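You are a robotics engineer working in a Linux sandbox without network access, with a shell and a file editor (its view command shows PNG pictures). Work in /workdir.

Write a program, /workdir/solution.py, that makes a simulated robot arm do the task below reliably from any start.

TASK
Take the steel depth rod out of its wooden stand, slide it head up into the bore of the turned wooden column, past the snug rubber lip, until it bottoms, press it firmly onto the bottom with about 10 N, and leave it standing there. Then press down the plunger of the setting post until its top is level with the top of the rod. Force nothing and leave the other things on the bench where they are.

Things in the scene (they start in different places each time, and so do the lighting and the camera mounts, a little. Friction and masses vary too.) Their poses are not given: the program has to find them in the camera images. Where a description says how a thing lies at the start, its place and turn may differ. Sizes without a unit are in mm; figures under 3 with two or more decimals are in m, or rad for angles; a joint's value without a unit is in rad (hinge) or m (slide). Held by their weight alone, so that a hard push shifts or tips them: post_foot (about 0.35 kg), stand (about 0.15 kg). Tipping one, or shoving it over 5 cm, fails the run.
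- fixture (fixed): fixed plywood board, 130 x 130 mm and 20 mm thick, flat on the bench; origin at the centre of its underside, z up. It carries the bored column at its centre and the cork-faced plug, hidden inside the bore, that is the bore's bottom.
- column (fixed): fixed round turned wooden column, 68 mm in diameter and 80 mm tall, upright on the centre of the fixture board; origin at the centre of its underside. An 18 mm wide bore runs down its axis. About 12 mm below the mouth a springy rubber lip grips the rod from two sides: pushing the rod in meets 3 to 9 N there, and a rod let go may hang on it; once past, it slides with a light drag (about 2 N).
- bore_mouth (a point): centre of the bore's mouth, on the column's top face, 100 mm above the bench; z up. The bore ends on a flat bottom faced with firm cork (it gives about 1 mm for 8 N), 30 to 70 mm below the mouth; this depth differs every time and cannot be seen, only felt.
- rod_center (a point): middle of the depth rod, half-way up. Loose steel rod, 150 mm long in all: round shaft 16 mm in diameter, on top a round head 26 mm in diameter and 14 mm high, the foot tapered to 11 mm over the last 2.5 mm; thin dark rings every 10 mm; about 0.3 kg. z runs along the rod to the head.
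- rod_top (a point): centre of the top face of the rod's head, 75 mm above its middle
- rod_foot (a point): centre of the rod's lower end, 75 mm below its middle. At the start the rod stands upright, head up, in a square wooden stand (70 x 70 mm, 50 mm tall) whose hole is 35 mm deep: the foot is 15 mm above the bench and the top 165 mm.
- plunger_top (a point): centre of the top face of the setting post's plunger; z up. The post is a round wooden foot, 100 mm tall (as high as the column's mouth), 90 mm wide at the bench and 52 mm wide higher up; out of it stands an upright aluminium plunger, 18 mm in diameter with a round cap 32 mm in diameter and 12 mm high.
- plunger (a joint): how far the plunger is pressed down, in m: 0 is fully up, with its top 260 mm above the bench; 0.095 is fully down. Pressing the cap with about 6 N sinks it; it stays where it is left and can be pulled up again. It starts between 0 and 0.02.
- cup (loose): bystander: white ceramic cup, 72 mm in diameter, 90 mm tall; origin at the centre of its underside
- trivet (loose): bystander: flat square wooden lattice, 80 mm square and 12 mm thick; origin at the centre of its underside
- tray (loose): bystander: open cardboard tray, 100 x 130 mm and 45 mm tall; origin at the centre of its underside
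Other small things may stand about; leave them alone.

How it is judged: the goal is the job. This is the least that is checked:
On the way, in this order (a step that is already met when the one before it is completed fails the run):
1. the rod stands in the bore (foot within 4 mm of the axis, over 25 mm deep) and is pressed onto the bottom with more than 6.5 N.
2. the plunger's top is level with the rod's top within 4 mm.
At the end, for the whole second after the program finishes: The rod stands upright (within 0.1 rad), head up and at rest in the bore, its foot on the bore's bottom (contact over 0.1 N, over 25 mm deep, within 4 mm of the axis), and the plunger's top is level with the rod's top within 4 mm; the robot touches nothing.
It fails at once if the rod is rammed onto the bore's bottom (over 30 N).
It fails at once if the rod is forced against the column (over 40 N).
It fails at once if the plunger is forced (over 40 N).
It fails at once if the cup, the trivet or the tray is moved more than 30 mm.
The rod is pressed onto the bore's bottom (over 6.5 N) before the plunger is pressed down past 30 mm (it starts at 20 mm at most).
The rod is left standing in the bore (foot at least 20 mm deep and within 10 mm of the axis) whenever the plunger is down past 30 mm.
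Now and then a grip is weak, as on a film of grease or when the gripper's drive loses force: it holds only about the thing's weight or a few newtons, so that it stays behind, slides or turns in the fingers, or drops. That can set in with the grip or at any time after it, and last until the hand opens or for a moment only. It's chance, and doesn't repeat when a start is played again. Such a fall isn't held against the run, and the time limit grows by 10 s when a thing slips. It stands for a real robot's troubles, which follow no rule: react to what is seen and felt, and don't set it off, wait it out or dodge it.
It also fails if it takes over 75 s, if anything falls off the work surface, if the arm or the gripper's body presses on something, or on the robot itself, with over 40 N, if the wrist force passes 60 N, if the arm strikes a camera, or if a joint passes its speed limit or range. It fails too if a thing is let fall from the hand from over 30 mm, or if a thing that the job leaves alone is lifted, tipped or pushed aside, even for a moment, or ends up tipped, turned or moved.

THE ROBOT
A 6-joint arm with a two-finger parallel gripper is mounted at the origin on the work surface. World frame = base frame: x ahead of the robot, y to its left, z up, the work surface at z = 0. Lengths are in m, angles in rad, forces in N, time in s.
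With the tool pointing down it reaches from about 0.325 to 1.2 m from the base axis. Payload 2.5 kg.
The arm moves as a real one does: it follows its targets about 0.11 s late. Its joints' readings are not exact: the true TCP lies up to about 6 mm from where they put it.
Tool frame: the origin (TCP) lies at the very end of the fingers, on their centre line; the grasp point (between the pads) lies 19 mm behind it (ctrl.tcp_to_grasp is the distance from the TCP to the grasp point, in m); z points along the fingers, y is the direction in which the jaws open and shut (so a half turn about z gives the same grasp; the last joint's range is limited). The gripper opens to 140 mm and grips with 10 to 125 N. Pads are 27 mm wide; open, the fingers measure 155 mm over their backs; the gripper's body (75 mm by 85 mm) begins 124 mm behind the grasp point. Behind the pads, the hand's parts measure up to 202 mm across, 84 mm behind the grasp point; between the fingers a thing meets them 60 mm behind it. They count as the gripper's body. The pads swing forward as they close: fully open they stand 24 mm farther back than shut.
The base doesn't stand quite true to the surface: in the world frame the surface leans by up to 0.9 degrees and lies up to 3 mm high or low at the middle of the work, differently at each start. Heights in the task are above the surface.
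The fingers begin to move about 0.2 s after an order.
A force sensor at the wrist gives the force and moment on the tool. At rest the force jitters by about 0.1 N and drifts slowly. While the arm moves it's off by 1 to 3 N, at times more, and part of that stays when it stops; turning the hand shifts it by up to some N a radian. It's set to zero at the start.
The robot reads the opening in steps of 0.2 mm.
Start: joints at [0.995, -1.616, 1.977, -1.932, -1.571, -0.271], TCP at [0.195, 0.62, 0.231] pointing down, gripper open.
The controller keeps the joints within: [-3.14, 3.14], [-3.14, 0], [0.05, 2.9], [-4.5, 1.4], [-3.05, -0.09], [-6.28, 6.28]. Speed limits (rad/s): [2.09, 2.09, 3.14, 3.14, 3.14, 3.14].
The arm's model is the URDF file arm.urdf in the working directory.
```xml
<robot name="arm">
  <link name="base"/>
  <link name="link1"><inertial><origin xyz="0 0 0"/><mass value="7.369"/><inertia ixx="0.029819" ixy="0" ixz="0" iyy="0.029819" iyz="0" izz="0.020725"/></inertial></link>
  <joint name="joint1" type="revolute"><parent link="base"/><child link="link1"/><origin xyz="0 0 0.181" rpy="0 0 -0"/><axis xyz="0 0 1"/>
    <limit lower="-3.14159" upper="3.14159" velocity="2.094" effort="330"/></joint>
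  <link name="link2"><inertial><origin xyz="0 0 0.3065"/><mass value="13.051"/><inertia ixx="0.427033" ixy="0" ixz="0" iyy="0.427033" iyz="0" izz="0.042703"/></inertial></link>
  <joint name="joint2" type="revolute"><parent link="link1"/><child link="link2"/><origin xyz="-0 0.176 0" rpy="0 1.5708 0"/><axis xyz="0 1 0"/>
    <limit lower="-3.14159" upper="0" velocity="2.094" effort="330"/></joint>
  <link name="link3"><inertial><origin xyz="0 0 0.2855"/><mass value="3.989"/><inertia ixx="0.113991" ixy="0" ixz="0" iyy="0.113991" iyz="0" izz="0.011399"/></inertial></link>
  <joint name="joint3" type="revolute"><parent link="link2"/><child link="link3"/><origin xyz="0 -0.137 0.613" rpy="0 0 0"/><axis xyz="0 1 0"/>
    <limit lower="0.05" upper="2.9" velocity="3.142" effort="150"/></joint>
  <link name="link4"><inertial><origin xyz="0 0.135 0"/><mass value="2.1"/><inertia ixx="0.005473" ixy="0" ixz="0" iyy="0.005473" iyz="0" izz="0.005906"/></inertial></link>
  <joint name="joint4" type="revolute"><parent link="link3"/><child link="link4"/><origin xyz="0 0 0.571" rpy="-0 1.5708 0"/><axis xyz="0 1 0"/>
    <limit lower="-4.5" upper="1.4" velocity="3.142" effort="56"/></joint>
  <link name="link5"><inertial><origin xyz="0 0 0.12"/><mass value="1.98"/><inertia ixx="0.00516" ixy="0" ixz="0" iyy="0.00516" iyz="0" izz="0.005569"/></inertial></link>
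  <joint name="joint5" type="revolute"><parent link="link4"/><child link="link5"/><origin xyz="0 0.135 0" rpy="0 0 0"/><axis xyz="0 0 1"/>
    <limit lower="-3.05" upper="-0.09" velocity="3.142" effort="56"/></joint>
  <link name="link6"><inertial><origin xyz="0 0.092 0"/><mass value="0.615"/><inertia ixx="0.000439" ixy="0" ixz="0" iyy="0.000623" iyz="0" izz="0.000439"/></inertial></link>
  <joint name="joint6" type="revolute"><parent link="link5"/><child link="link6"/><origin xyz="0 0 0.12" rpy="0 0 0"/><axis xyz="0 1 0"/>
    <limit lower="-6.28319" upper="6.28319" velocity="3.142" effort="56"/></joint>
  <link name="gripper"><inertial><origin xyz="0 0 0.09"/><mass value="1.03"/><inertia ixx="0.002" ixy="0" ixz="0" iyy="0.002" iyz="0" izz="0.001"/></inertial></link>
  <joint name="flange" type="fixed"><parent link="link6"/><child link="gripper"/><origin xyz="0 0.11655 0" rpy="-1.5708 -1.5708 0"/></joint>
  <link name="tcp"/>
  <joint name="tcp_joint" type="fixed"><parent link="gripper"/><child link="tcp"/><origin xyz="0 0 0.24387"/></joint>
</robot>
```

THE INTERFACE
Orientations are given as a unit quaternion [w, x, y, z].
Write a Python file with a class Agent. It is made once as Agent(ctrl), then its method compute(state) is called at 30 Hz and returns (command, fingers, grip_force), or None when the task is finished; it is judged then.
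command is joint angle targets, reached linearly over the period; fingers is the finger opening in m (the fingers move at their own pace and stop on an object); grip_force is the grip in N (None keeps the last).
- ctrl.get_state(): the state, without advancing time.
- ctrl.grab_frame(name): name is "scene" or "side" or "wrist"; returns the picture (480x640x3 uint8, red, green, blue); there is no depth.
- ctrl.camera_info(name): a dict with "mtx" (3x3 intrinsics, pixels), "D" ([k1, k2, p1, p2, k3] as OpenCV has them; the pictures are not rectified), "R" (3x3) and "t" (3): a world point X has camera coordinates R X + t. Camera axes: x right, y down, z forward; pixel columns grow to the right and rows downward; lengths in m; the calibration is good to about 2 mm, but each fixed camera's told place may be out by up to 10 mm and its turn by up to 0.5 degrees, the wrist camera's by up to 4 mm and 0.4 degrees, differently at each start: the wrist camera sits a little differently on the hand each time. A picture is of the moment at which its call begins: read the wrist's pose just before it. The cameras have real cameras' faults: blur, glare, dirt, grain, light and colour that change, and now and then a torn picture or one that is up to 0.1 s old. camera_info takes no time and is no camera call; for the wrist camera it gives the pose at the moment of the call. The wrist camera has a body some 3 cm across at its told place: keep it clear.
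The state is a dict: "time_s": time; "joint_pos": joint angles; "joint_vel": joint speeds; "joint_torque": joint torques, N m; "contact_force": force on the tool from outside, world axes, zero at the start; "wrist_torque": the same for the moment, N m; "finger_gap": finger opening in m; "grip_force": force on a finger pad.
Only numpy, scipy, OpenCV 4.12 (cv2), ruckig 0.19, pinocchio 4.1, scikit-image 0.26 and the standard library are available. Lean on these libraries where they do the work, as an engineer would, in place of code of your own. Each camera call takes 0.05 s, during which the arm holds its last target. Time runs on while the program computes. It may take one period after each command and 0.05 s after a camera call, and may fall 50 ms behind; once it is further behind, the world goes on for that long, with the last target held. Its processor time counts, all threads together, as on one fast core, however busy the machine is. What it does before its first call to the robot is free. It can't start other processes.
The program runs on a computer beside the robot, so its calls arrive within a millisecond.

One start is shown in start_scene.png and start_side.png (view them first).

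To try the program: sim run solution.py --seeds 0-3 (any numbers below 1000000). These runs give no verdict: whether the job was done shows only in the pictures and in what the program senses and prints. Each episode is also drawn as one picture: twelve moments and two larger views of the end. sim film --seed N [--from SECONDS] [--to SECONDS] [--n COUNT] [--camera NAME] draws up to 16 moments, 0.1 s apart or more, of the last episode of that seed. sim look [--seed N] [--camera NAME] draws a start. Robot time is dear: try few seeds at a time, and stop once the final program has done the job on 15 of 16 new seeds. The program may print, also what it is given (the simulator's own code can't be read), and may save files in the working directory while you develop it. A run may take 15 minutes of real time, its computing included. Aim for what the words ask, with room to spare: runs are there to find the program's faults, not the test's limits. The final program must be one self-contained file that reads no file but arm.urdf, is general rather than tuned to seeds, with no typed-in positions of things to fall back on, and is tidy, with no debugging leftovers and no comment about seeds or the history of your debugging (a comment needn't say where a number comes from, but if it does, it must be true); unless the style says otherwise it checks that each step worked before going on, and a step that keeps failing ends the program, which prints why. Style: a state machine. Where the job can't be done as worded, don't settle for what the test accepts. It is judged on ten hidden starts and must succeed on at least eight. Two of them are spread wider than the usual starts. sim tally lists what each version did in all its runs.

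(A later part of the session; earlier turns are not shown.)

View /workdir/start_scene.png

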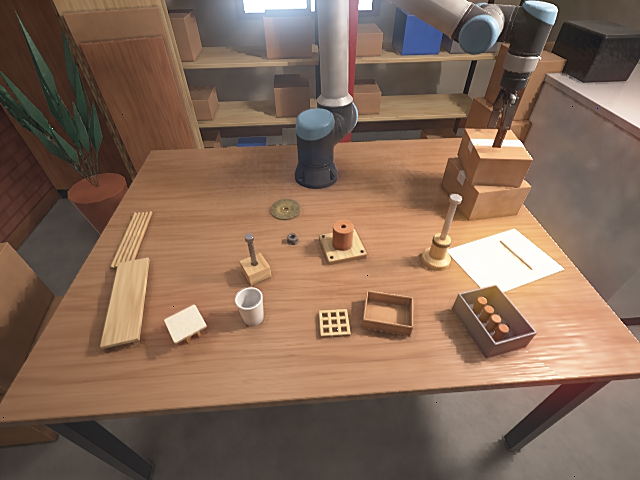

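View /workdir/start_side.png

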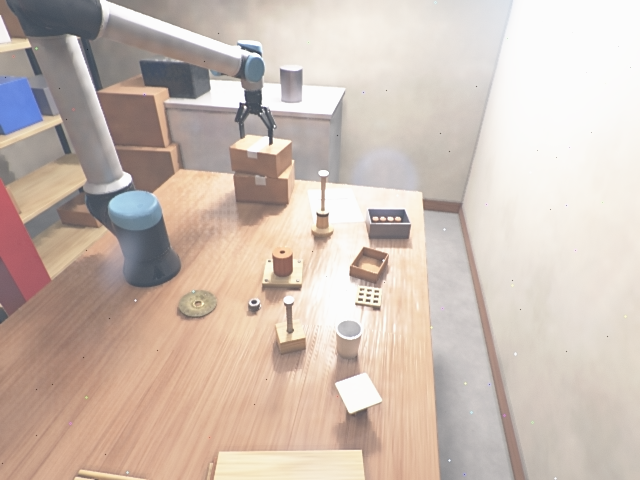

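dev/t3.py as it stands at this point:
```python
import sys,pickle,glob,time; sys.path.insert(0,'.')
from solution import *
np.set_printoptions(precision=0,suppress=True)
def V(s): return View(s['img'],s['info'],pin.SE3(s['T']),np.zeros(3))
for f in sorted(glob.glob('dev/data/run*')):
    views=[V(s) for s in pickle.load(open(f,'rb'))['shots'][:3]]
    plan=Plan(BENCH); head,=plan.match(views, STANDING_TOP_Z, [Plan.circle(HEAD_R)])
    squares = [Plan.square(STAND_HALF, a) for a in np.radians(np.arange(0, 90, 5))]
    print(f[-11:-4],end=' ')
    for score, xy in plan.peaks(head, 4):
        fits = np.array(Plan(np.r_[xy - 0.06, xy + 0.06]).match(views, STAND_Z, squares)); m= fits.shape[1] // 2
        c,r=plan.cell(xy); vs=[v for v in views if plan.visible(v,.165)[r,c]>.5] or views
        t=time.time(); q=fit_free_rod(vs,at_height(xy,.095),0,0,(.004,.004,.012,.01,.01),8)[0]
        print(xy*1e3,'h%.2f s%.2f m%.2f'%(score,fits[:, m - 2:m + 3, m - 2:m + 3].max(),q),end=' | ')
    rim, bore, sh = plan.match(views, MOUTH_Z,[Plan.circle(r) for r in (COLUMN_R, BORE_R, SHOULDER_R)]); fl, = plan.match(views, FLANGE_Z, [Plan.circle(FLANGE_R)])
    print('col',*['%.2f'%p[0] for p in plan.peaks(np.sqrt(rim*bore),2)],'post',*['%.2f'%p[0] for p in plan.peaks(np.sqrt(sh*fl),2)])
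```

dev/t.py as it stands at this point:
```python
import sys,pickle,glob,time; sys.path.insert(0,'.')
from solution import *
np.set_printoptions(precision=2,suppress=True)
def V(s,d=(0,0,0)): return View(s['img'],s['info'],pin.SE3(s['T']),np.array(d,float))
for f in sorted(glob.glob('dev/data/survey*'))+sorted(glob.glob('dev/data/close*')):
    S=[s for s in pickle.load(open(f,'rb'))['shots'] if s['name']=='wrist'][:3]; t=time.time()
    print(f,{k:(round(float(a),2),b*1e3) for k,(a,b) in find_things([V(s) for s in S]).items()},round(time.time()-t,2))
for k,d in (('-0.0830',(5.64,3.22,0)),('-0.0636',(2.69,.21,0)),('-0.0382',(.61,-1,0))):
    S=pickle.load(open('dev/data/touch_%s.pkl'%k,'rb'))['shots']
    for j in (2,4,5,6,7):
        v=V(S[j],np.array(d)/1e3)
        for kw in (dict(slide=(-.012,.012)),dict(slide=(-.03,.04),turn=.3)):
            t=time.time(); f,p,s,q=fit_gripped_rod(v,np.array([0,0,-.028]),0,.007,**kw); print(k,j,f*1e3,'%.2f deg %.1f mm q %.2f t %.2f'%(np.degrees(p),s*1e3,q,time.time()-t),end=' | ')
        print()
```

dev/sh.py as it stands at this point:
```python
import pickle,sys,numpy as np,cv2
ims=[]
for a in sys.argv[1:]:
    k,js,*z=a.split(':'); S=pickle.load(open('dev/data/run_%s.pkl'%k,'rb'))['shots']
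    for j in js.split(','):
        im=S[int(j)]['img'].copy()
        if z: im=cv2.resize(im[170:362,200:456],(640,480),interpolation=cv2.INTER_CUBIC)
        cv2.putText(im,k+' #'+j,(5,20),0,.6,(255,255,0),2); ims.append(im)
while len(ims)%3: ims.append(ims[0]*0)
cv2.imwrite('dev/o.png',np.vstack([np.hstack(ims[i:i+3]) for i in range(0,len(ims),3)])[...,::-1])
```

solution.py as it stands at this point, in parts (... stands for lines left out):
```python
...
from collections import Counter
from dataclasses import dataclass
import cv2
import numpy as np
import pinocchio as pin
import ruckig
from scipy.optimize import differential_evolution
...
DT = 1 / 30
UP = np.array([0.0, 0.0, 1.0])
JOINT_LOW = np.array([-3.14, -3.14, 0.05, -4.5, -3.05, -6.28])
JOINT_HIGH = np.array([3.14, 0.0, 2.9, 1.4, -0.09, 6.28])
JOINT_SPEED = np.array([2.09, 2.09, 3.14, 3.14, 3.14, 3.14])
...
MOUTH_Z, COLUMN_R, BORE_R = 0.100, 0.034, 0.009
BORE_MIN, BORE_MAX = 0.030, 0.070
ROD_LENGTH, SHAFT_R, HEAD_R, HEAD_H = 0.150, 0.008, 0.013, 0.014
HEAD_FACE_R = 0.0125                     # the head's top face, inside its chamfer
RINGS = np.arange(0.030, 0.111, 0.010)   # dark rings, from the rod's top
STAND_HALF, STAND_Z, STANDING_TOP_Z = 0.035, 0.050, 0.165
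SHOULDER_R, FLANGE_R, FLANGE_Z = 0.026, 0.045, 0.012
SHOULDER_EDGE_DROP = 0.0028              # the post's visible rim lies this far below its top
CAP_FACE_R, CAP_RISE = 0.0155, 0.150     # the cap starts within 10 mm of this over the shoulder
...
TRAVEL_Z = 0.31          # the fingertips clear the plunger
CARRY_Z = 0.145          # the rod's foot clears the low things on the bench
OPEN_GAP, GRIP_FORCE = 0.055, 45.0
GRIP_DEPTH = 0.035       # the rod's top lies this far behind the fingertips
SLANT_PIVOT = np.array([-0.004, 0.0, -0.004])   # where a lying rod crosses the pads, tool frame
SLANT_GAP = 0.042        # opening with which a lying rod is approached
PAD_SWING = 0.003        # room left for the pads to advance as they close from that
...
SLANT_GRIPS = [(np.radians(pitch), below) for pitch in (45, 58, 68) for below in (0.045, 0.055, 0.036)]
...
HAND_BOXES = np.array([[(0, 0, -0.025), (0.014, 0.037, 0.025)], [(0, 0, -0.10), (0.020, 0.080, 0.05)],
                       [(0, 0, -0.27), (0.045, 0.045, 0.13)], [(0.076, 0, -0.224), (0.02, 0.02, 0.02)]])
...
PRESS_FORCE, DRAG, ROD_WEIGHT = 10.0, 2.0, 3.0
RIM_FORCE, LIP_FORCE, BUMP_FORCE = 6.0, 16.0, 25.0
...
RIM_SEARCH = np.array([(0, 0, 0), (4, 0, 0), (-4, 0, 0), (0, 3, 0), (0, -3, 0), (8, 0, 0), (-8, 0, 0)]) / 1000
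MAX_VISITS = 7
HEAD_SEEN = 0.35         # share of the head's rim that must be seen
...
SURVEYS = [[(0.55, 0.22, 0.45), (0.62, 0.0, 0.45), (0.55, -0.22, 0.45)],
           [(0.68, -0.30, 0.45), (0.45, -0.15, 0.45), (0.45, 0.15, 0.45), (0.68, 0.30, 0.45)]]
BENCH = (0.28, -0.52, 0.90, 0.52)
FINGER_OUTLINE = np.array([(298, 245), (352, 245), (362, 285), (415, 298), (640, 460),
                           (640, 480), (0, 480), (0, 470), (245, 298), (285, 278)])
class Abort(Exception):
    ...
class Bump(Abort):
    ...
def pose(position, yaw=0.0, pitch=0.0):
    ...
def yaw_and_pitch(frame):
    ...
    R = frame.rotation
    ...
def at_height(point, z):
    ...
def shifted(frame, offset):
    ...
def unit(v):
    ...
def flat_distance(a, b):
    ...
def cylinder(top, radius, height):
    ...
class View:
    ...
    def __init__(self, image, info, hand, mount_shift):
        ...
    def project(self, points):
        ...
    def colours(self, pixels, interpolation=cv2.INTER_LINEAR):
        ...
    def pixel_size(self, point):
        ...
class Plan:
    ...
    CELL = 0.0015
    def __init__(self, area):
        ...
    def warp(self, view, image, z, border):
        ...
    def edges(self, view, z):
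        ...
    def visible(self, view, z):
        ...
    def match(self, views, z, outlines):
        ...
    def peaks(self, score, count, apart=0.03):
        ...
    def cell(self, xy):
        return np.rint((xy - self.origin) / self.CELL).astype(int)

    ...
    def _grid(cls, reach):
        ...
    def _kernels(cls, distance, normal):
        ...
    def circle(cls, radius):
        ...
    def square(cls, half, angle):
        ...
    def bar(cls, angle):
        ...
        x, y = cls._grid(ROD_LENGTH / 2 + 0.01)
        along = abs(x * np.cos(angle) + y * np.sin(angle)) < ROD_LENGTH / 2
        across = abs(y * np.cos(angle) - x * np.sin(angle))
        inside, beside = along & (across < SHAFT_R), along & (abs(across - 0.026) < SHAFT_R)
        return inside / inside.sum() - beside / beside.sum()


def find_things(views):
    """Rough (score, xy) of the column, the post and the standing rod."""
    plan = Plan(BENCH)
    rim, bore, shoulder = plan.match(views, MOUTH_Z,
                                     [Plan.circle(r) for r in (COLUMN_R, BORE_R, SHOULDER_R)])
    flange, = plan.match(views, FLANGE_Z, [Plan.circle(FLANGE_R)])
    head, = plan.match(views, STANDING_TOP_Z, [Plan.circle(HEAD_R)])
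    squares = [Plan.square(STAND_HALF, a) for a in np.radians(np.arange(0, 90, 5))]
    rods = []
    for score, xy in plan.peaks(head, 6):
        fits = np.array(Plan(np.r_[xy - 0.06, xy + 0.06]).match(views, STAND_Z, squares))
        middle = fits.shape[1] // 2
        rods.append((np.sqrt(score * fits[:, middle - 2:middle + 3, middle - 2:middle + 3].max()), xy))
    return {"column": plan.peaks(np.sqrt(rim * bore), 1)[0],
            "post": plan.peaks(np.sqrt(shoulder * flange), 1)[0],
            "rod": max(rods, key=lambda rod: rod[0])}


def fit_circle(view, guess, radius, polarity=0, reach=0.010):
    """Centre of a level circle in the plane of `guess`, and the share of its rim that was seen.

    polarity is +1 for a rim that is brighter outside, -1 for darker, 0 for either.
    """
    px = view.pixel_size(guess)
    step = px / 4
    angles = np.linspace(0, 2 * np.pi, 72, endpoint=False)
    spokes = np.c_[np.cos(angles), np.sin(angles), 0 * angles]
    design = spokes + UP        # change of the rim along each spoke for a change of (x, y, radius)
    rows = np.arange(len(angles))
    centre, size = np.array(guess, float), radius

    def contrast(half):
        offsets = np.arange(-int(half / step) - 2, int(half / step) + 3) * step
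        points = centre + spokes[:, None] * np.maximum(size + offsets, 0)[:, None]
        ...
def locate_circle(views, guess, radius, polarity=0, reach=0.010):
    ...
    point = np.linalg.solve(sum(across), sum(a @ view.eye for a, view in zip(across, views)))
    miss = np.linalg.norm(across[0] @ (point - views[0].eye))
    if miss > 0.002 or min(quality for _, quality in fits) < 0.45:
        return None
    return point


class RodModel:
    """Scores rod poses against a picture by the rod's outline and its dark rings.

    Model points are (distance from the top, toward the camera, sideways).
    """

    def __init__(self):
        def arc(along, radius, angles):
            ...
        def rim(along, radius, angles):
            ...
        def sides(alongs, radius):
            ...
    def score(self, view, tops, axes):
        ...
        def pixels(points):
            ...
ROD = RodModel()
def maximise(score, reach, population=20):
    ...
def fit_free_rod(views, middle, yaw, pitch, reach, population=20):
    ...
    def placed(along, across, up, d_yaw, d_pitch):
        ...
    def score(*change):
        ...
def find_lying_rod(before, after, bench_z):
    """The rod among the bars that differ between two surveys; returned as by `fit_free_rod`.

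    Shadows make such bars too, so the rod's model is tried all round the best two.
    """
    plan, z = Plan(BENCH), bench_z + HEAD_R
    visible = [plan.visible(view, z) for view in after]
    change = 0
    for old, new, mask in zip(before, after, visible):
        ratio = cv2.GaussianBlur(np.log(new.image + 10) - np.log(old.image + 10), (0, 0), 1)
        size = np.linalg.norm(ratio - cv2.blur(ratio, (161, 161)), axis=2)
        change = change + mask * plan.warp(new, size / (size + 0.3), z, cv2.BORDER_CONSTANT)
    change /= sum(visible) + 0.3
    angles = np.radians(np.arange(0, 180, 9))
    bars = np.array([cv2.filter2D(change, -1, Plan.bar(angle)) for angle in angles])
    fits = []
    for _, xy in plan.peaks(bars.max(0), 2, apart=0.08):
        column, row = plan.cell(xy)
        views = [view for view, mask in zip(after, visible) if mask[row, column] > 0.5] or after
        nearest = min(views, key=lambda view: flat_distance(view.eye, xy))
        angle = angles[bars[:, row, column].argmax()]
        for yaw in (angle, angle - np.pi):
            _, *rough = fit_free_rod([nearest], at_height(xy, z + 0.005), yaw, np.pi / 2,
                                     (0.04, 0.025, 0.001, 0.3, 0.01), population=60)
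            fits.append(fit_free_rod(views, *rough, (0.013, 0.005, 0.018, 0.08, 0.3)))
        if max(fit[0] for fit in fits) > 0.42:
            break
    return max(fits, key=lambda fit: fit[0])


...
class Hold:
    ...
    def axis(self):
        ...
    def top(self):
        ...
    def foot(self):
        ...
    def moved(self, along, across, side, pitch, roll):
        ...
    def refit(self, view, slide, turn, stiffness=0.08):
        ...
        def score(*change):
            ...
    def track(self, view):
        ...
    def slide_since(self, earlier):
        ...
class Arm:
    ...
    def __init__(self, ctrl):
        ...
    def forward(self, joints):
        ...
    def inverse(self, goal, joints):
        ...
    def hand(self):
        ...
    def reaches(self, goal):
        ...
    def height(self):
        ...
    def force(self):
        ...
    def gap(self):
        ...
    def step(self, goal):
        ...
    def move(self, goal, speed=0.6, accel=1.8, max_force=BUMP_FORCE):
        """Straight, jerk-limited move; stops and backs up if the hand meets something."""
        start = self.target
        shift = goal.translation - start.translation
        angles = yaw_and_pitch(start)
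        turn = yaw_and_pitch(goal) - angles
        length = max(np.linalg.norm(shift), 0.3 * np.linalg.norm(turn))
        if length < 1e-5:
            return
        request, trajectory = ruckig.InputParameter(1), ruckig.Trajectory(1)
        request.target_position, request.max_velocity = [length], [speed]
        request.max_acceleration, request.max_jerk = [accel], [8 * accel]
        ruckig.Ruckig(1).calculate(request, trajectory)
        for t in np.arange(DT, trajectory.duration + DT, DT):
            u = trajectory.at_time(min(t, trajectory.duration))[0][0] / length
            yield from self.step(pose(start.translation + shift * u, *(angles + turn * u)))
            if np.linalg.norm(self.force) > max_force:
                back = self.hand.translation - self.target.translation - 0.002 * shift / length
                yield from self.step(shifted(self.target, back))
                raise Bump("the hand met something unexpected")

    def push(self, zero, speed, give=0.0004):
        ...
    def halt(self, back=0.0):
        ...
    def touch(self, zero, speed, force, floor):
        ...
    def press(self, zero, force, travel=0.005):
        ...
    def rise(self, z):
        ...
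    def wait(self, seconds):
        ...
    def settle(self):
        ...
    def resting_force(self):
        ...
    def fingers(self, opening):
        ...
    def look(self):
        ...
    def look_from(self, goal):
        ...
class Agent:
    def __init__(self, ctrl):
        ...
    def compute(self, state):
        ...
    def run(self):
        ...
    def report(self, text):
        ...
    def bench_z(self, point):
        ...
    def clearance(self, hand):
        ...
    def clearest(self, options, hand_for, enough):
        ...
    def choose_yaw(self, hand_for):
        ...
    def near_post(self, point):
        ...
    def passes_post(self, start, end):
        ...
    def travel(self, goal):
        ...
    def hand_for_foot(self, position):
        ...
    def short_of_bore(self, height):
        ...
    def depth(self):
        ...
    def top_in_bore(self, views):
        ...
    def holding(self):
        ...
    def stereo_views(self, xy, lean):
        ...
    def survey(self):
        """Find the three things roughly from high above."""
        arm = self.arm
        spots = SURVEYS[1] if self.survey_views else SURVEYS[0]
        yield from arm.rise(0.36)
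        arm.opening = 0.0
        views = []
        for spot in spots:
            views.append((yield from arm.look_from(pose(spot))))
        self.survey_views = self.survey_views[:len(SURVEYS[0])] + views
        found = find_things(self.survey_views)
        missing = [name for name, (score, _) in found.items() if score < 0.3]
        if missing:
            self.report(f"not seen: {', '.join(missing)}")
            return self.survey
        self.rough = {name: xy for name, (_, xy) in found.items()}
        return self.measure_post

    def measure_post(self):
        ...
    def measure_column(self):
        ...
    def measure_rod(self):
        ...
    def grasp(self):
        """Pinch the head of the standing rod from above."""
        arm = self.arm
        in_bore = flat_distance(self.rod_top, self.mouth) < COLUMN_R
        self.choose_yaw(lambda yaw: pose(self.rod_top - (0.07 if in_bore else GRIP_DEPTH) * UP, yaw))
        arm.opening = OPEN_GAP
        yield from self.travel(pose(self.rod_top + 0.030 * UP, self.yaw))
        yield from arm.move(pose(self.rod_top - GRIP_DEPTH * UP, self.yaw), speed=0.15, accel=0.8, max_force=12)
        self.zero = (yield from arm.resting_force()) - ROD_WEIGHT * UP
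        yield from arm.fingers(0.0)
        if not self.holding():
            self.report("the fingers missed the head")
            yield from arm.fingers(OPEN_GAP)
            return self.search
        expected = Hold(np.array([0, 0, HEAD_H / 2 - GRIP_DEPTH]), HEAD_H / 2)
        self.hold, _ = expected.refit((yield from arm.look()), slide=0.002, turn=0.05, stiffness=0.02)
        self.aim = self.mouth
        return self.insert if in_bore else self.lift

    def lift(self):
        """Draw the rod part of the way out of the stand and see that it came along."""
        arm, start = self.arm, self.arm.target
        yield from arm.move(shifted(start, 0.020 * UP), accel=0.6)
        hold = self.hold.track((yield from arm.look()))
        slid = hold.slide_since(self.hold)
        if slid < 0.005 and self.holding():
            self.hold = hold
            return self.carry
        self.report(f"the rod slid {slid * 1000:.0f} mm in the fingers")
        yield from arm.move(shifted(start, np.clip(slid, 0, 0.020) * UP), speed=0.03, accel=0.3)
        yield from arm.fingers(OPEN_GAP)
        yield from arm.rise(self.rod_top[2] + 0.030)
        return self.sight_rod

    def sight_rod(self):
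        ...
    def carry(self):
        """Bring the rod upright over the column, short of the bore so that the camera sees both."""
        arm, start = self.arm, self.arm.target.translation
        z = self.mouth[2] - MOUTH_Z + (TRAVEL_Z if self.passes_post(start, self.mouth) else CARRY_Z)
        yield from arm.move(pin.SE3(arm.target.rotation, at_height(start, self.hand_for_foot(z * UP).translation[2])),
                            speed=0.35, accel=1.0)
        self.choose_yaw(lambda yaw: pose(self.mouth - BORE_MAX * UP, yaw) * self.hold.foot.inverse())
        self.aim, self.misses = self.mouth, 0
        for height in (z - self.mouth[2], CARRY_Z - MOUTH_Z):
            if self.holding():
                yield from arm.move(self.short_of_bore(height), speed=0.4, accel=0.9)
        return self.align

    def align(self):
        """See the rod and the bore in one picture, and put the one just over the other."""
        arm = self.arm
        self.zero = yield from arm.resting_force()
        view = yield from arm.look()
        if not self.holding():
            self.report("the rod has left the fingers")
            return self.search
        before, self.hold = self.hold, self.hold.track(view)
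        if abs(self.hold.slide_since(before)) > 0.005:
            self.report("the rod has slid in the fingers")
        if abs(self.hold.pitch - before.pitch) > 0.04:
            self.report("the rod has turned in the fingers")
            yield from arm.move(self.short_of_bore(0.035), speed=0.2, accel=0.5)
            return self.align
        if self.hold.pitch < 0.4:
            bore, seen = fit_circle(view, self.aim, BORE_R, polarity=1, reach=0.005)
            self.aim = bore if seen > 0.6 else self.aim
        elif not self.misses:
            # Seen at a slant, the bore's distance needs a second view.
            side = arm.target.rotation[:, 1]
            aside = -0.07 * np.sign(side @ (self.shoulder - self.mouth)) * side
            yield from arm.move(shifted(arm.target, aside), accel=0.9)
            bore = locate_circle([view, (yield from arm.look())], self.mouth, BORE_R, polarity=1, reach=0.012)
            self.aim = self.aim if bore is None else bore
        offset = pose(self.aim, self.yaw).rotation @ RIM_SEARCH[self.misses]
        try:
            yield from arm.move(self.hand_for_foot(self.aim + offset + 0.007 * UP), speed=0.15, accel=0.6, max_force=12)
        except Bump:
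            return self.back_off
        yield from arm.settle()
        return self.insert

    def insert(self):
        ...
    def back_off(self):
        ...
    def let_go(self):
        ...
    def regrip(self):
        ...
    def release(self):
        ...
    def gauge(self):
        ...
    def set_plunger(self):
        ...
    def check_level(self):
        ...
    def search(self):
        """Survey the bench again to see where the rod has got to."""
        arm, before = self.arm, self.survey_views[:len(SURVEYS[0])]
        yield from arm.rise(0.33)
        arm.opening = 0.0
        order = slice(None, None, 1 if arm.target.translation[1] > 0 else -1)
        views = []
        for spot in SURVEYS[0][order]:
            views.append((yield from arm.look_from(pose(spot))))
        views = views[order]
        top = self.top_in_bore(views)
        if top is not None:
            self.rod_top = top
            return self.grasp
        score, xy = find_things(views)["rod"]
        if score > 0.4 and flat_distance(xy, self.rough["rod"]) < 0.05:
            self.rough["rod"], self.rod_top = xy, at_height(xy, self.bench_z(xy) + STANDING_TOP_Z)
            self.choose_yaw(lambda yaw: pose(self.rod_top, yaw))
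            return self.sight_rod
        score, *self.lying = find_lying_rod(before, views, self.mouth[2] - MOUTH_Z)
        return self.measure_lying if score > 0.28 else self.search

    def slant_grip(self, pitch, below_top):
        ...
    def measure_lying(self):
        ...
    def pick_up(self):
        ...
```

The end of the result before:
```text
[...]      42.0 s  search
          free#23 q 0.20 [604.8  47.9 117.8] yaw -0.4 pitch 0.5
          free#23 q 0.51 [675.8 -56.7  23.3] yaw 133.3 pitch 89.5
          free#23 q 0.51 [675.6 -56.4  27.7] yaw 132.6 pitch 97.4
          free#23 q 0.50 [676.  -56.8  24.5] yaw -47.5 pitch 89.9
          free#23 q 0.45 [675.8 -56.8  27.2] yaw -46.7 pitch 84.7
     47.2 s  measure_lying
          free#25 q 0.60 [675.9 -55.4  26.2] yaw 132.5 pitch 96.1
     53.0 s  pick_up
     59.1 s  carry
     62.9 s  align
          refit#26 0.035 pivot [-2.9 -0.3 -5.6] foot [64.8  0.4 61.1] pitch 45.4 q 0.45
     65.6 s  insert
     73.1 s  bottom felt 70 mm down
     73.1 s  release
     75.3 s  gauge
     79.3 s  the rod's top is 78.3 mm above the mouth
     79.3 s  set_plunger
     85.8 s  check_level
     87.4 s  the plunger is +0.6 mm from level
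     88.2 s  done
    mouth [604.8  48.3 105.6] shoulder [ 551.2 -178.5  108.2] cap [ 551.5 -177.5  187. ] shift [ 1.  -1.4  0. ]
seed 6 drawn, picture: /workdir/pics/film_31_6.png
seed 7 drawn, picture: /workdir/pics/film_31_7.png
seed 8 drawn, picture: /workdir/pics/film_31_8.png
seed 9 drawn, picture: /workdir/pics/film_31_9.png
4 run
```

```bash
cd /workdir; cp dev/data/run* dev/keep/ -n; cat > dev/t3.py <<'E'
import sys,pickle,glob,time; sys.path.insert(0,'.')
from solution import *
np.set_printoptions(precision=0,suppress=True)
def V(s): return View(s['img'],s['info'],pin.SE3(s['T']),np.zeros(3))
for f in sorted(glob.glob('dev/data/run*'))+sorted(glob.glob('dev/data/survey*')):
    views=[V(s) for s in pickle.load(open(f,'rb'))['shots'] if s.get('name','wrist')=='wrist'][:3]
    plan=Plan(BENCH); head,=plan.match(views, STANDING_TOP_Z, [Plan.circle(HEAD_R)])
    squares = [Plan.square(STAND_HALF, a) for a in np.radians(np.arange(0, 90, 5))]
    def ver(xy,z,r,p):
        c,w=plan.cell(xy); vs=[v for v in views if plan.visible(v,z)[w,c]>.5] or views
        return np.mean([fit_circle(v,at_height(xy,z),r,p,.007)[1] for v in vs])
    print(f[-11:-4],end=' '); R=[]
    for score, xy in plan.peaks(head, 8):
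        fits = np.array(Plan(np.r_[xy - 0.06, xy + 0.06]).match(views, STAND_Z, squares)); m= fits.shape[1] // 2
        R.append((np.sqrt(score*fits[:, m - 2:m + 3, m - 2:m + 3].max()),ver(xy,.165,HEAD_FACE_R,0)))
    print('rod',*['%.2f/%.2f'%r for r in sorted(R)[:-4:-1]],end=' ')
    rim, bore, sh = plan.match(views, MOUTH_Z,[Plan.circle(r) for r in (COLUMN_R, BORE_R, SHOULDER_R)]); fl, = plan.match(views, FLANGE_Z, [Plan.circle(FLANGE_R)])
    print('col',*['%.2f/%.2f'%(p[0],ver(p[1],.1,BORE_R,1)) for p in plan.peaks(np.sqrt(rim*bore),3)],'post',*['%.2f/%.2f'%(p[0],ver(p[1],.1,SHOULDER_R,-1)) for p in plan.peaks(np.sqrt(sh*fl),3)])
E
OMP_NUM_THREADS=1 python3 dev/t3.py; grep -n "^class \|^def \|    def " solution.py | awk -F: '{printf "%s:%s; ",$1,$2}' | sed 's/  */ /g'
```

```text
-0.0250 rod 0.68/0.96 0.19/0.20 0.19/0.35 col 0.68/0.94 0.37/0.00 0.30/0.54 post 0.53/0.83 0.30/0.27 0.28/0.16
-0.0278 rod 0.68/0.88 0.16/0.28 0.16/0.00 col 0.68/1.00 0.34/0.52 0.31/0.12 post 0.56/0.79 0.31/0.27 0.28/0.00
-0.0354 rod 0.61/0.97 0.19/0.53 0.18/0.00 col 0.57/0.91 0.33/0.00 0.31/0.41 post 0.58/0.86 0.30/0.36 0.26/0.15
-0.0382 rod 0.53/0.76 0.39/0.44 0.30/0.58 col 0.63/0.91 0.31/0.53 0.31/0.21 post 0.56/0.81 0.28/0.15 0.26/0.30
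-0.0483 rod 0.49/0.74 0.28/0.30 0.23/0.00 col 0.54/0.97 0.31/0.60 0.31/0.00 post 0.54/0.79 0.30/0.34 0.26/0.14
-0.0527 rod 0.61/0.90 0.23/0.00 0.22/0.00 col 0.61/0.94 0.33/0.00 0.30/0.00 post 0.50/0.76 0.29/0.31 0.28/0.00
-0.0609 rod 0.55/0.97 0.21/0.00 0.16/0.31 col 0.61/0.94 0.35/0.60 0.34/0.00 post 0.51/0.83 0.32/0.37 0.23/0.32
-0.0636 rod 0.59/0.90 0.22/0.42 0.20/0.17 col 0.63/0.90 0.33/0.60 0.32/0.00 post 0.55/0.76 0.34/0.27 0.27/0.12
-0.0683 rod 0.66/0.79 0.30/0.31 0.22/0.00 col 0.66/1.00 0.32/0.14 0.29/0.53 post 0.47/0.64 0.33/0.25 0.30/0.08
-0.0697 rod 0.59/0.73 0.41/0.00 0.24/0.22 col 0.46/0.92 0.33/0.31 0.29/0.00 post 0.44/0.72 0.31/0.22 0.26/0.34
-0.0830 rod 0.52/0.93 0.45/0.61 0.27/0.61 col 0.61/0.92 0.42/0.00 0.33/0.22 post 0.53/0.80 0.35/0.43 0.31/0.00
-0.0278 rod 0.69/0.85 0.22/0.39 0.21/0.33 col 0.68/0.97 0.35/0.00 0.34/0.61 post 0.56/0.83 0.35/0.39 0.28/0.09
-0.0354 rod 0.63/0.98 0.27/0.00 0.27/0.31 col 0.58/0.93 0.33/0.10 0.31/0.59 post 0.57/0.83 0.33/0.36 0.26/0.00
-0.0382 rod 0.54/0.79 0.20/0.00 0.19/0.44 col 0.63/0.93 0.34/0.00 0.31/0.21 post 0.57/0.81 0.35/0.32 0.26/0.00
-0.0483 rod 0.54/0.78 0.23/0.44 0.22/0.00 col 0.48/0.99 0.32/0.00 0.32/0.25 post 0.57/0.82 0.32/0.31 0.27/0.24
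-0.0636 rod 0.58/0.94 0.37/0.33 0.26/0.00 col 0.63/0.90 0.35/0.00 0.35/0.00 post 0.53/0.68 0.37/0.33 0.28/0.13
-0.0830 rod 0.49/0.92 0.19/0.44 0.16/0.42 col 0.59/0.92 0.31/0.00 0.28/0.49 post 0.51/0.80 0.31/0.00 0.20/0.35
66:class Abort(Exception); 70:class Bump(Abort); 74:def pose(position, yaw=0.0, pitch=0.0); 81:def yaw_and_pitch(frame); 87:def at_height(point, z); 91:def shifted(frame, offset); 95:def unit(v); 99:def flat_distance(a, b); 103:def cylinder(top, radius, height); 111:class View; 114: def __init__(self, image, info, hand, mount_shift); 119: def project(self, points); 123: def colours(self, pixels, interpolation=cv2.INTER_LINEAR); 128: def pixel_size(self, point); 132:class Plan; 136: def __init__(self, area); 140: def warp(self, view, image, z, border); 145: def edges(self, view, z); 153: def visible(self, view, z); 157: def match(self, views, z, outlines); 170: def peaks(self, score, count, apart=0.03); 179: def cell(self, xy); 183: def _grid(cls, reach); 189: def _kernels(cls, distance, normal); 195: def circle(cls, radius); 200: def square(cls, half, angle); 207: def bar(cls, angle); 216:def find_things(views); 234:def fit_circle(view, guess, radius, polarity=0, reach=0.010); 247: def contrast(half); 284:def locate_circle(views, guess, radius, polarity=0, reach=0.010); 296:class RodModel; 302: def __init__(self); 303: def arc(along, radius, angles); 306: def rim(along, radius, angles); 309: def sides(alongs, radius); 320: def score(self, view, tops, axes); 325: def pixels(points); 339:def maximise(score, reach, population=20); 348:def fit_free_rod(views, middle, yaw, pitch, reach, population=20); 353: def placed(along, across, up, d_yaw, d_pitch); 358: def score(*change); 367:def find_lying_rod(before, after, bench_z); 398:class Hold; 406: def axis(self); 410: def top(self); 414: def foot(self); 418: def moved(self, along, across, side, pitch, roll); 423: def refit(self, view, slide, turn, stiffness=0.08); 429: def score(*change); 438: def track(self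, view); 444: def slide_since(self, earlier); 451:class Arm; 454: def __init__(self, ctrl); 465: def forward(self, joints); 469: def inverse(self, goal, joints); 481: def hand(self); 484: def reaches(self, goal); 496: def height(self); 500: def force(self); 504: def gap(self); 507: def step(self, goal); 516: def move(self, goal, speed=0.6, accel=1.8, max_force=BUMP_FORCE); 537: def push(self, zero, speed, give=0.0004); 544: def halt(self, back=0.0); 548: def touch(self, zero, speed, force, floor); 555: def press(self, zero, force, travel=0.005); 567: def rise(self, z); 571: def wait(self, seconds); 575: def settle(self); 581: def resting_force(self); 590: def fingers(self, opening); 600: def look(self); 609: def look_from(self, goal); 616:class Agent; 617: def __init__(self, ctrl); 635: def compute(self, state); 643: def run(self); 657: def report(self, text); 662: def bench_z(self, point); 668: def clearance(self, hand); 678: def clearest(self, options, hand_for, enough); 691: def choose_yaw(self, hand_for); 694: def near_post(self, point); 697: def passes_post(self, start, end); 700: def travel(self, goal); 708: def hand_for_foot(self, position); 712: def short_of_bore(self, height); 716: def depth(self); 719: def top_in_bore(self, views); 725: def holding(self); 728: def stereo_views(self, xy, lean); 738: def survey(self); 756: def measure_post(self); 770: def measure_column(self); 782: def measure_rod(self); 805: def grasp(self); 824: def lift(self); 839: def sight_rod(self); 849: def carry(self); 862: def align(self); 895: def insert(self); 926: def back_off(self); 935: def let_go(self); 944: def regrip(self); 953: def release(self); 957: def gauge(self); 982: def set_plunger(self); 1000: def check_level(self); 1020: def search(self); 1042: def slant_grip(self, pitch, below_top); 1049: def measure_lying(self); 1066: def pick_up(self);
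```

```bash
cd /workdir; cat dev/ed.py - > dev/e3.py <<'E'
between('def find_things','def fit_circle','')
rep('class RodModel:','''def find_things(views):
    """Rough (score, xy) of the column, the post and the standing rod."""
    plan = Plan(BENCH)

    def best(candidates, z, radius, polarity):
        """The candidate that also shows the cleanest circle at the given height."""
        masks, rated = [plan.visible(view, z) for view in views], []
        for score, xy in sorted(candidates, key=lambda candidate: -candidate[0])[:3]:
            seen = [fit_circle(view, at_height(xy, z), radius, polarity, reach=0.007)[1]
                    for view, mask in zip(views, masks) if mask[plan.cell(xy)] > 0.5]
            rated.append((score * sum(seen) / max(len(seen), 1), xy))
        return max(rated, key=lambda candidate: candidate[0])

    rim, bore, shoulder = plan.match(views, MOUTH_Z, [Plan.circle(r) for r in (COLUMN_R, BORE_R, SHOULDER_R)])
    flange, = plan.match(views, FLANGE_Z, [Plan.circle(FLANGE_R)])
    head, = plan.match(views, STANDING_TOP_Z, [Plan.circle(HEAD_R)])
    squares = [Plan.square(STAND_HALF, angle) for angle in np.radians(np.arange(0, 90, 5))]
    rods = []
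    for score, xy in plan.peaks(head, 8):
        patch = Plan(np.r_[xy - 0.06, xy + 0.06])
        row, column = patch.cell(xy)
        stands = np.array(patch.match(views, STAND_Z, squares))
        rods.append((np.sqrt(score * stands[:, row - 2:row + 3, column - 2:column + 3].max()), xy))
    return {"column": best(plan.peaks(np.sqrt(rim * bore), 3), MOUTH_Z, BORE_R, 1),
            "post": best(plan.peaks(np.sqrt(shoulder * flange), 3), MOUTH_Z, SHOULDER_R, -1),
            "rod": best(rods, STANDING_TOP_Z, HEAD_FACE_R, 0)}


class RodModel:''')
rep('''        return np.rint((xy - self.origin) / self.CELL).astype(int)
''','''        """(row, column) of a point."""
        return tuple(np.rint((xy - self.origin) / self.CELL).astype(int)[::-1])
''')
rep("        column, row = plan.cell(xy)\n","        row, column = plan.cell(xy)\n")
rep("if score < 0.3]","if score < 0.17]")
rep("if score > 0.4 and flat_distance","if score > 0.22 and flat_distance")
rep('''        start = self.target
        shift = goal''','''        start, zero = self.target, self.force
        shift = goal''')
rep("if np.linalg.norm(self.force) > max_force:","if np.linalg.norm(self.force - zero) > max_force:")
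rep('''        if slid < 0.005 and self.holding():
''','''        if slid < 0.005 and self.holding() and arm.state["grip_force"] > GRIP_FORCE / 2:
''')
rep('''f"the rod slid {slid * 1000:.0f} mm in the fingers"''','''f"weak grip: the rod slid {slid * 1000:.0f} mm"''')
rep('''        self.choose_yaw(lambda yaw: pose(self.mouth - BORE_MAX''','''        if not self.holding():
            self.report("the rod stayed behind")
            return self.measure_lying if self.hold.slanted else self.sight_rod
        self.choose_yaw(lambda yaw: pose(self.mouth - BORE_MAX''')
rep("        if self.hold.pitch < 0.4:\n","        if not self.hold.slanted:\n")
rep('''    @property
    def axis(self)''','''    @property
    def slanted(self):
        """Whether the rod is pinched across its shaft instead of by its head."""
        return self.below_top > HEAD_H

    @property
    def axis(self)''')
save()
E
python3 dev/e3.py; cat > dev/lean.txt <<'E'
class Agent(Agent):
    def measure_rod(s):
        a=s.arm; d=(s.mouth-s.shoulder)*[1,1,0]; D=np.linalg.norm(d); d/=D; yaw=np.arctan2(d[1],d[0]); Z=[]
        for p in (s.mouth+.018*np.array([d[1],-d[0],0]),s.shoulder+.08*d-.1*UP):
            yield from a.move(pose(at_height(p,TRAVEL_Z),yaw)); yield from a.move(pose(p+.009*UP,yaw),speed=.3,accel=1)
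            z=yield from a.resting_force(); yield from a.touch(z,.004,2,p[2]-.01); Z.append(a.height); yield from a.halt(.002); yield from a.rise(TRAVEL_Z)
        print('LEAN touch %.2f vision %.2f  D %.0f zoff %.1f'%((Z[1]+.1-Z[0])*D/(D-.08)*1e3,(s.shoulder[2]-s.mouth[2])*1e3,D*1e3,(Z[0]-s.mouth[2])*1e3))
E
cat solution.py dev/tail.txt dev/lean.txt > dev/d.py; sed -i "s#dev/data/run_#dev/data/lean_#" dev/d.py; sim run dev/d.py --seeds 3,6,11,12,13,14 | grep -e seed -e LEAN -e column\' -e giving -e circles -e rror -e peaks | grep -v drawn
python3 - <<'E'
import pickle,glob,numpy as np
np.set_printoptions(precision=1,suppress=True)
for f in glob.glob('/workdir/dev/data/run*'):
    L=pickle.load(open(f,'rb'))['log']; print(f[-11:],np.abs(L[:,7:10]).max(0))
E
```

```text
seed 3: ran (25.17 s, 1.28 s of it while the program computed)
  peaks (forces smoothed over 0.04 s; joint_speed as a share of its limit): {'wrist_N': 4.46, 'joint_speed': 0.72}
          {'column': (0.52, array([518.5,  54.5])), 'post': (0.49, array([ 514. , -176.5])), 'rod': (0.59, array([469., 347.]))}
    LEAN touch -1.92 vision -0.96  D 231 zoff -2.8
    dev/data/lean_-0.0354.pkl circles 9:0.82(2.0) 9:0.92(0.6) 9:1.00(1.6) 9:0.00(5.1) 9:0.00(3.4) 9:0.00(2.1) 9:0.62(0.2) 9:0.61(1.1) 9:0.00(2.3) 26:0.83(1.1) 26:0.86(0.2) 26:0.85(0.4) 26:0.31(9.3) 26:0.40(5.4) 26:0.36(6.6) 26:0.00(13.7) 26:0.29(4.5) 12:0.93(0.8) 12:1.00(2.1) 12:0.50(2.2) 12:0.00(2.8) 12:0.00(3.3) 26:0.72(1.6) 26:0.88(1.0) 16:0.93(4.3) 16:0.90(3.3) 9:0.99(1.0) 9:0.86(2.1)
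seed 6: ran (26.83 s, 1.28 s of it while the program computed)
  peaks (forces smoothed over 0.04 s; joint_speed as a share of its limit): {'wrist_N': 13.12, 'joint_speed': 0.74}
          {'column': (0.42, array([464.5,  51.5])), 'post': (0.32, array([ 404.5, -227.5])), 'rod': (0.43, array([685., 170.]))}
    LEAN touch -0.48 vision 0.97  D 276 zoff -4.3
    dev/data/lean_-0.0697.pkl circles 9:0.85(4.0) 9:1.00(6.3) 9:0.00(5.6) 9:0.60(2.8) 9:0.33(9.0) 9:0.00(5.4) 9:0.00(2.7) 9:0.00(2.2) 26:0.72(1.8) 26:0.32(7.4) 26:0.00(8.2) 26:0.33(4.7) 26:0.26(12.1) 26:0.35(1.3) 26:0.40(4.3) 12:0.76(3.1) 12:0.83(2.2) 12:0.60(6.8) 12:0.00(3.2) 12:0.00(2.1) 12:0.44(5.7) 26:0.89(7.7) 26:0.74(12.2) 16:0.94(2.7) 16:0.90(2.7) 9:1.00(3.9) 9:0.88(4.7)
seed 11: ran (24.65 s, 1.27 s of it while the program computed)
  peaks (forces smoothed over 0.04 s; joint_speed as a share of its limit): {'wrist_N': 6.56, 'joint_speed': 0.71}
          {'column': (0.65, array([575.5,  44. ])), 'post': (0.39, array([590.5, 254. ])), 'rod': (0.56, array([ 464.5, -295. ]))}
    LEAN touch -0.47 vision -0.20  D 213 zoff -0.1
    dev/data/lean_-0.0253.pkl circles 9:0.97(1.5) 9:1.00(0.2) 9:1.00(1.2) 9:0.58(7.7) 9:0.00(5.7) 9:0.00(7.9) 9:0.40(3.9) 9:0.00(5.7) 26:0.76(1.6) 26:0.76(0.9) 26:0.19(8.9) 26:0.26(2.9) 26:0.22(6.6) 26:0.22(8.1) 26:0.43(4.3) 26:0.42(5.3) 12:0.96(2.7) 12:0.94(1.4) 12:0.00(4.1) 12:0.60(7.8) 12:0.36(7.6) 12:0.00(3.7) 12:0.50(1.3) 12:0.38(4.0) 26:0.75(2.4) 26:0.88(3.6) 16:0.90(3.8) 16:0.81(3.3) 9:0.96(0.3) 9:1.00(1.5)
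seed 12: ran (25.72 s, 1.31 s of it while the program computed)
  peaks (forces smoothed over 0.04 s; joint_speed as a share of its limit): {'wrist_N': 8.54, 'joint_speed': 0.72}
          {'column': (0.44, array([452.5, -35.5])), 'post': (0.37, array([451. , 162.5])), 'rod': (0.47, array([ 484., -265.]))}
    LEAN touch -1.34 vision 1.07  D 196 zoff -1.6
    dev/data/lean_-0.0117.pkl circles 9:1.00(4.5) 9:0.82(2.5) 9:0.00(3.1) 9:0.00(2.2) 9:0.00(4.1) 9:0.00(10.7) 9:0.32(6.6) 9:0.00(5.7) 26:0.88(2.6) 26:0.76(0.6) 26:0.82(2.4) 26:0.44(4.3) 26:0.44(2.5) 26:0.31(4.6) 26:0.00(13.7) 26:0.39(4.3) 26:0.24(2.9) 12:1.00(1.8) 12:0.00(3.8) 12:0.58(5.2) 26:0.85(2.0) 26:0.89(3.4) 16:0.92(3.0) 16:0.81(4.5) 9:0.71(2.6) 9:0.81(2.2)
seed 13: ran (26.14 s, 1.16 s of it while the program computed)
  peaks (forces smoothed over 0.04 s; joint_speed as a share of its limit): {'wrist_N': 8.49, 'joint_speed': 0.72}
          {'column': (0.58, array([562. ,  84.5])), 'post': (0.41, array([509.5, 327.5])), 'rod': (0.6, array([ 491.5, -158.5]))}
    LEAN touch 1.40 vision 0.89  D 247 zoff -3.3
    dev/data/lean_-0.0545.pkl circles 9:0.93(3.8) 9:0.89(1.2) 9:1.00(3.0) 9:0.00(3.5) 9:0.00(11.0) 9:0.00(4.5) 9:0.00(3.6) 9:0.47(6.4) 26:0.88(1.6) 26:0.76(1.6) 26:0.32(10.7) 26:0.40(4.7) 26:0.39(9.8) 26:0.29(8.3) 26:0.28(4.3) 26:0.36(14.8) 12:0.99(6.4) 12:0.94(1.5) 12:1.00(2.5) 12:0.38(2.6) 12:0.00(3.4) 12:0.57(7.6) 12:0.35(2.5) 26:0.85(0.6) 26:0.88(3.9) 16:0.88(3.5) 16:0.86(2.0) 9:1.00(3.2) 9:0.90(1.5)
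seed 14: ran (25.56 s, 1.21 s of it while the program computed)
  peaks (forces smoothed over 0.04 s; joint_speed as a share of its limit): {'wrist_N': 6.19, 'joint_speed': 0.71}
          {'column': (0.57, array([608.5,  33.5])), 'post': (0.39, array([604. , 282.5])), 'rod': (0.48, array([ 610. , -167.5]))}
    LEAN touch -0.99 vision -0.95  D 248 zoff -2.2
    dev/data/lean_-0.0580.pkl circles 9:0.88(2.8) 9:0.92(0.7) 9:0.99(3.0) 9:0.00(5.1) 9:0.00(3.1) 9:0.00(2.0) 9:0.33(4.1) 9:0.29(5.9) 26:0.79(1.7) 26:0.79(1.0) 26:0.32(9.6) 26:0.36(2.7) 26:0.40(2.8) 26:0.28(5.6) 26:0.29(6.3) 26:0.36(10.7) 12:0.86(3.4) 12:0.89(0.5) 12:0.65(3.0) 12:0.00(3.3) 12:0.36(5.3) 12:0.51(3.1) 26:0.81(0.7) 26:0.88(2.1) 16:0.93(3.1) 16:0.94(3.9) 9:0.96(2.1) 9:0.93(1.3)
-0.0354.pkl [3.8 8.2 9.7]
-0.0697.pkl [6.4 5.5 9.9]
-0.0278.pkl [4.2 5.  8.1]
-0.0483.pkl [ 5.7 10.   9.9]
-0.0609.pkl [4.1 9.4 9.4]
-0.0830.pkl [5.3 5.3 9.9]
-0.0250.pkl [ 3.9  7.5 10.6]
-0.0527.pkl [4.7 6.8 9.8]
-0.0683.pkl [3.7 8.5 9.9]
-0.0636.pkl [4.6 6.2 9.7]
-0.0382.pkl [ 4.9  4.8 10.1]
```

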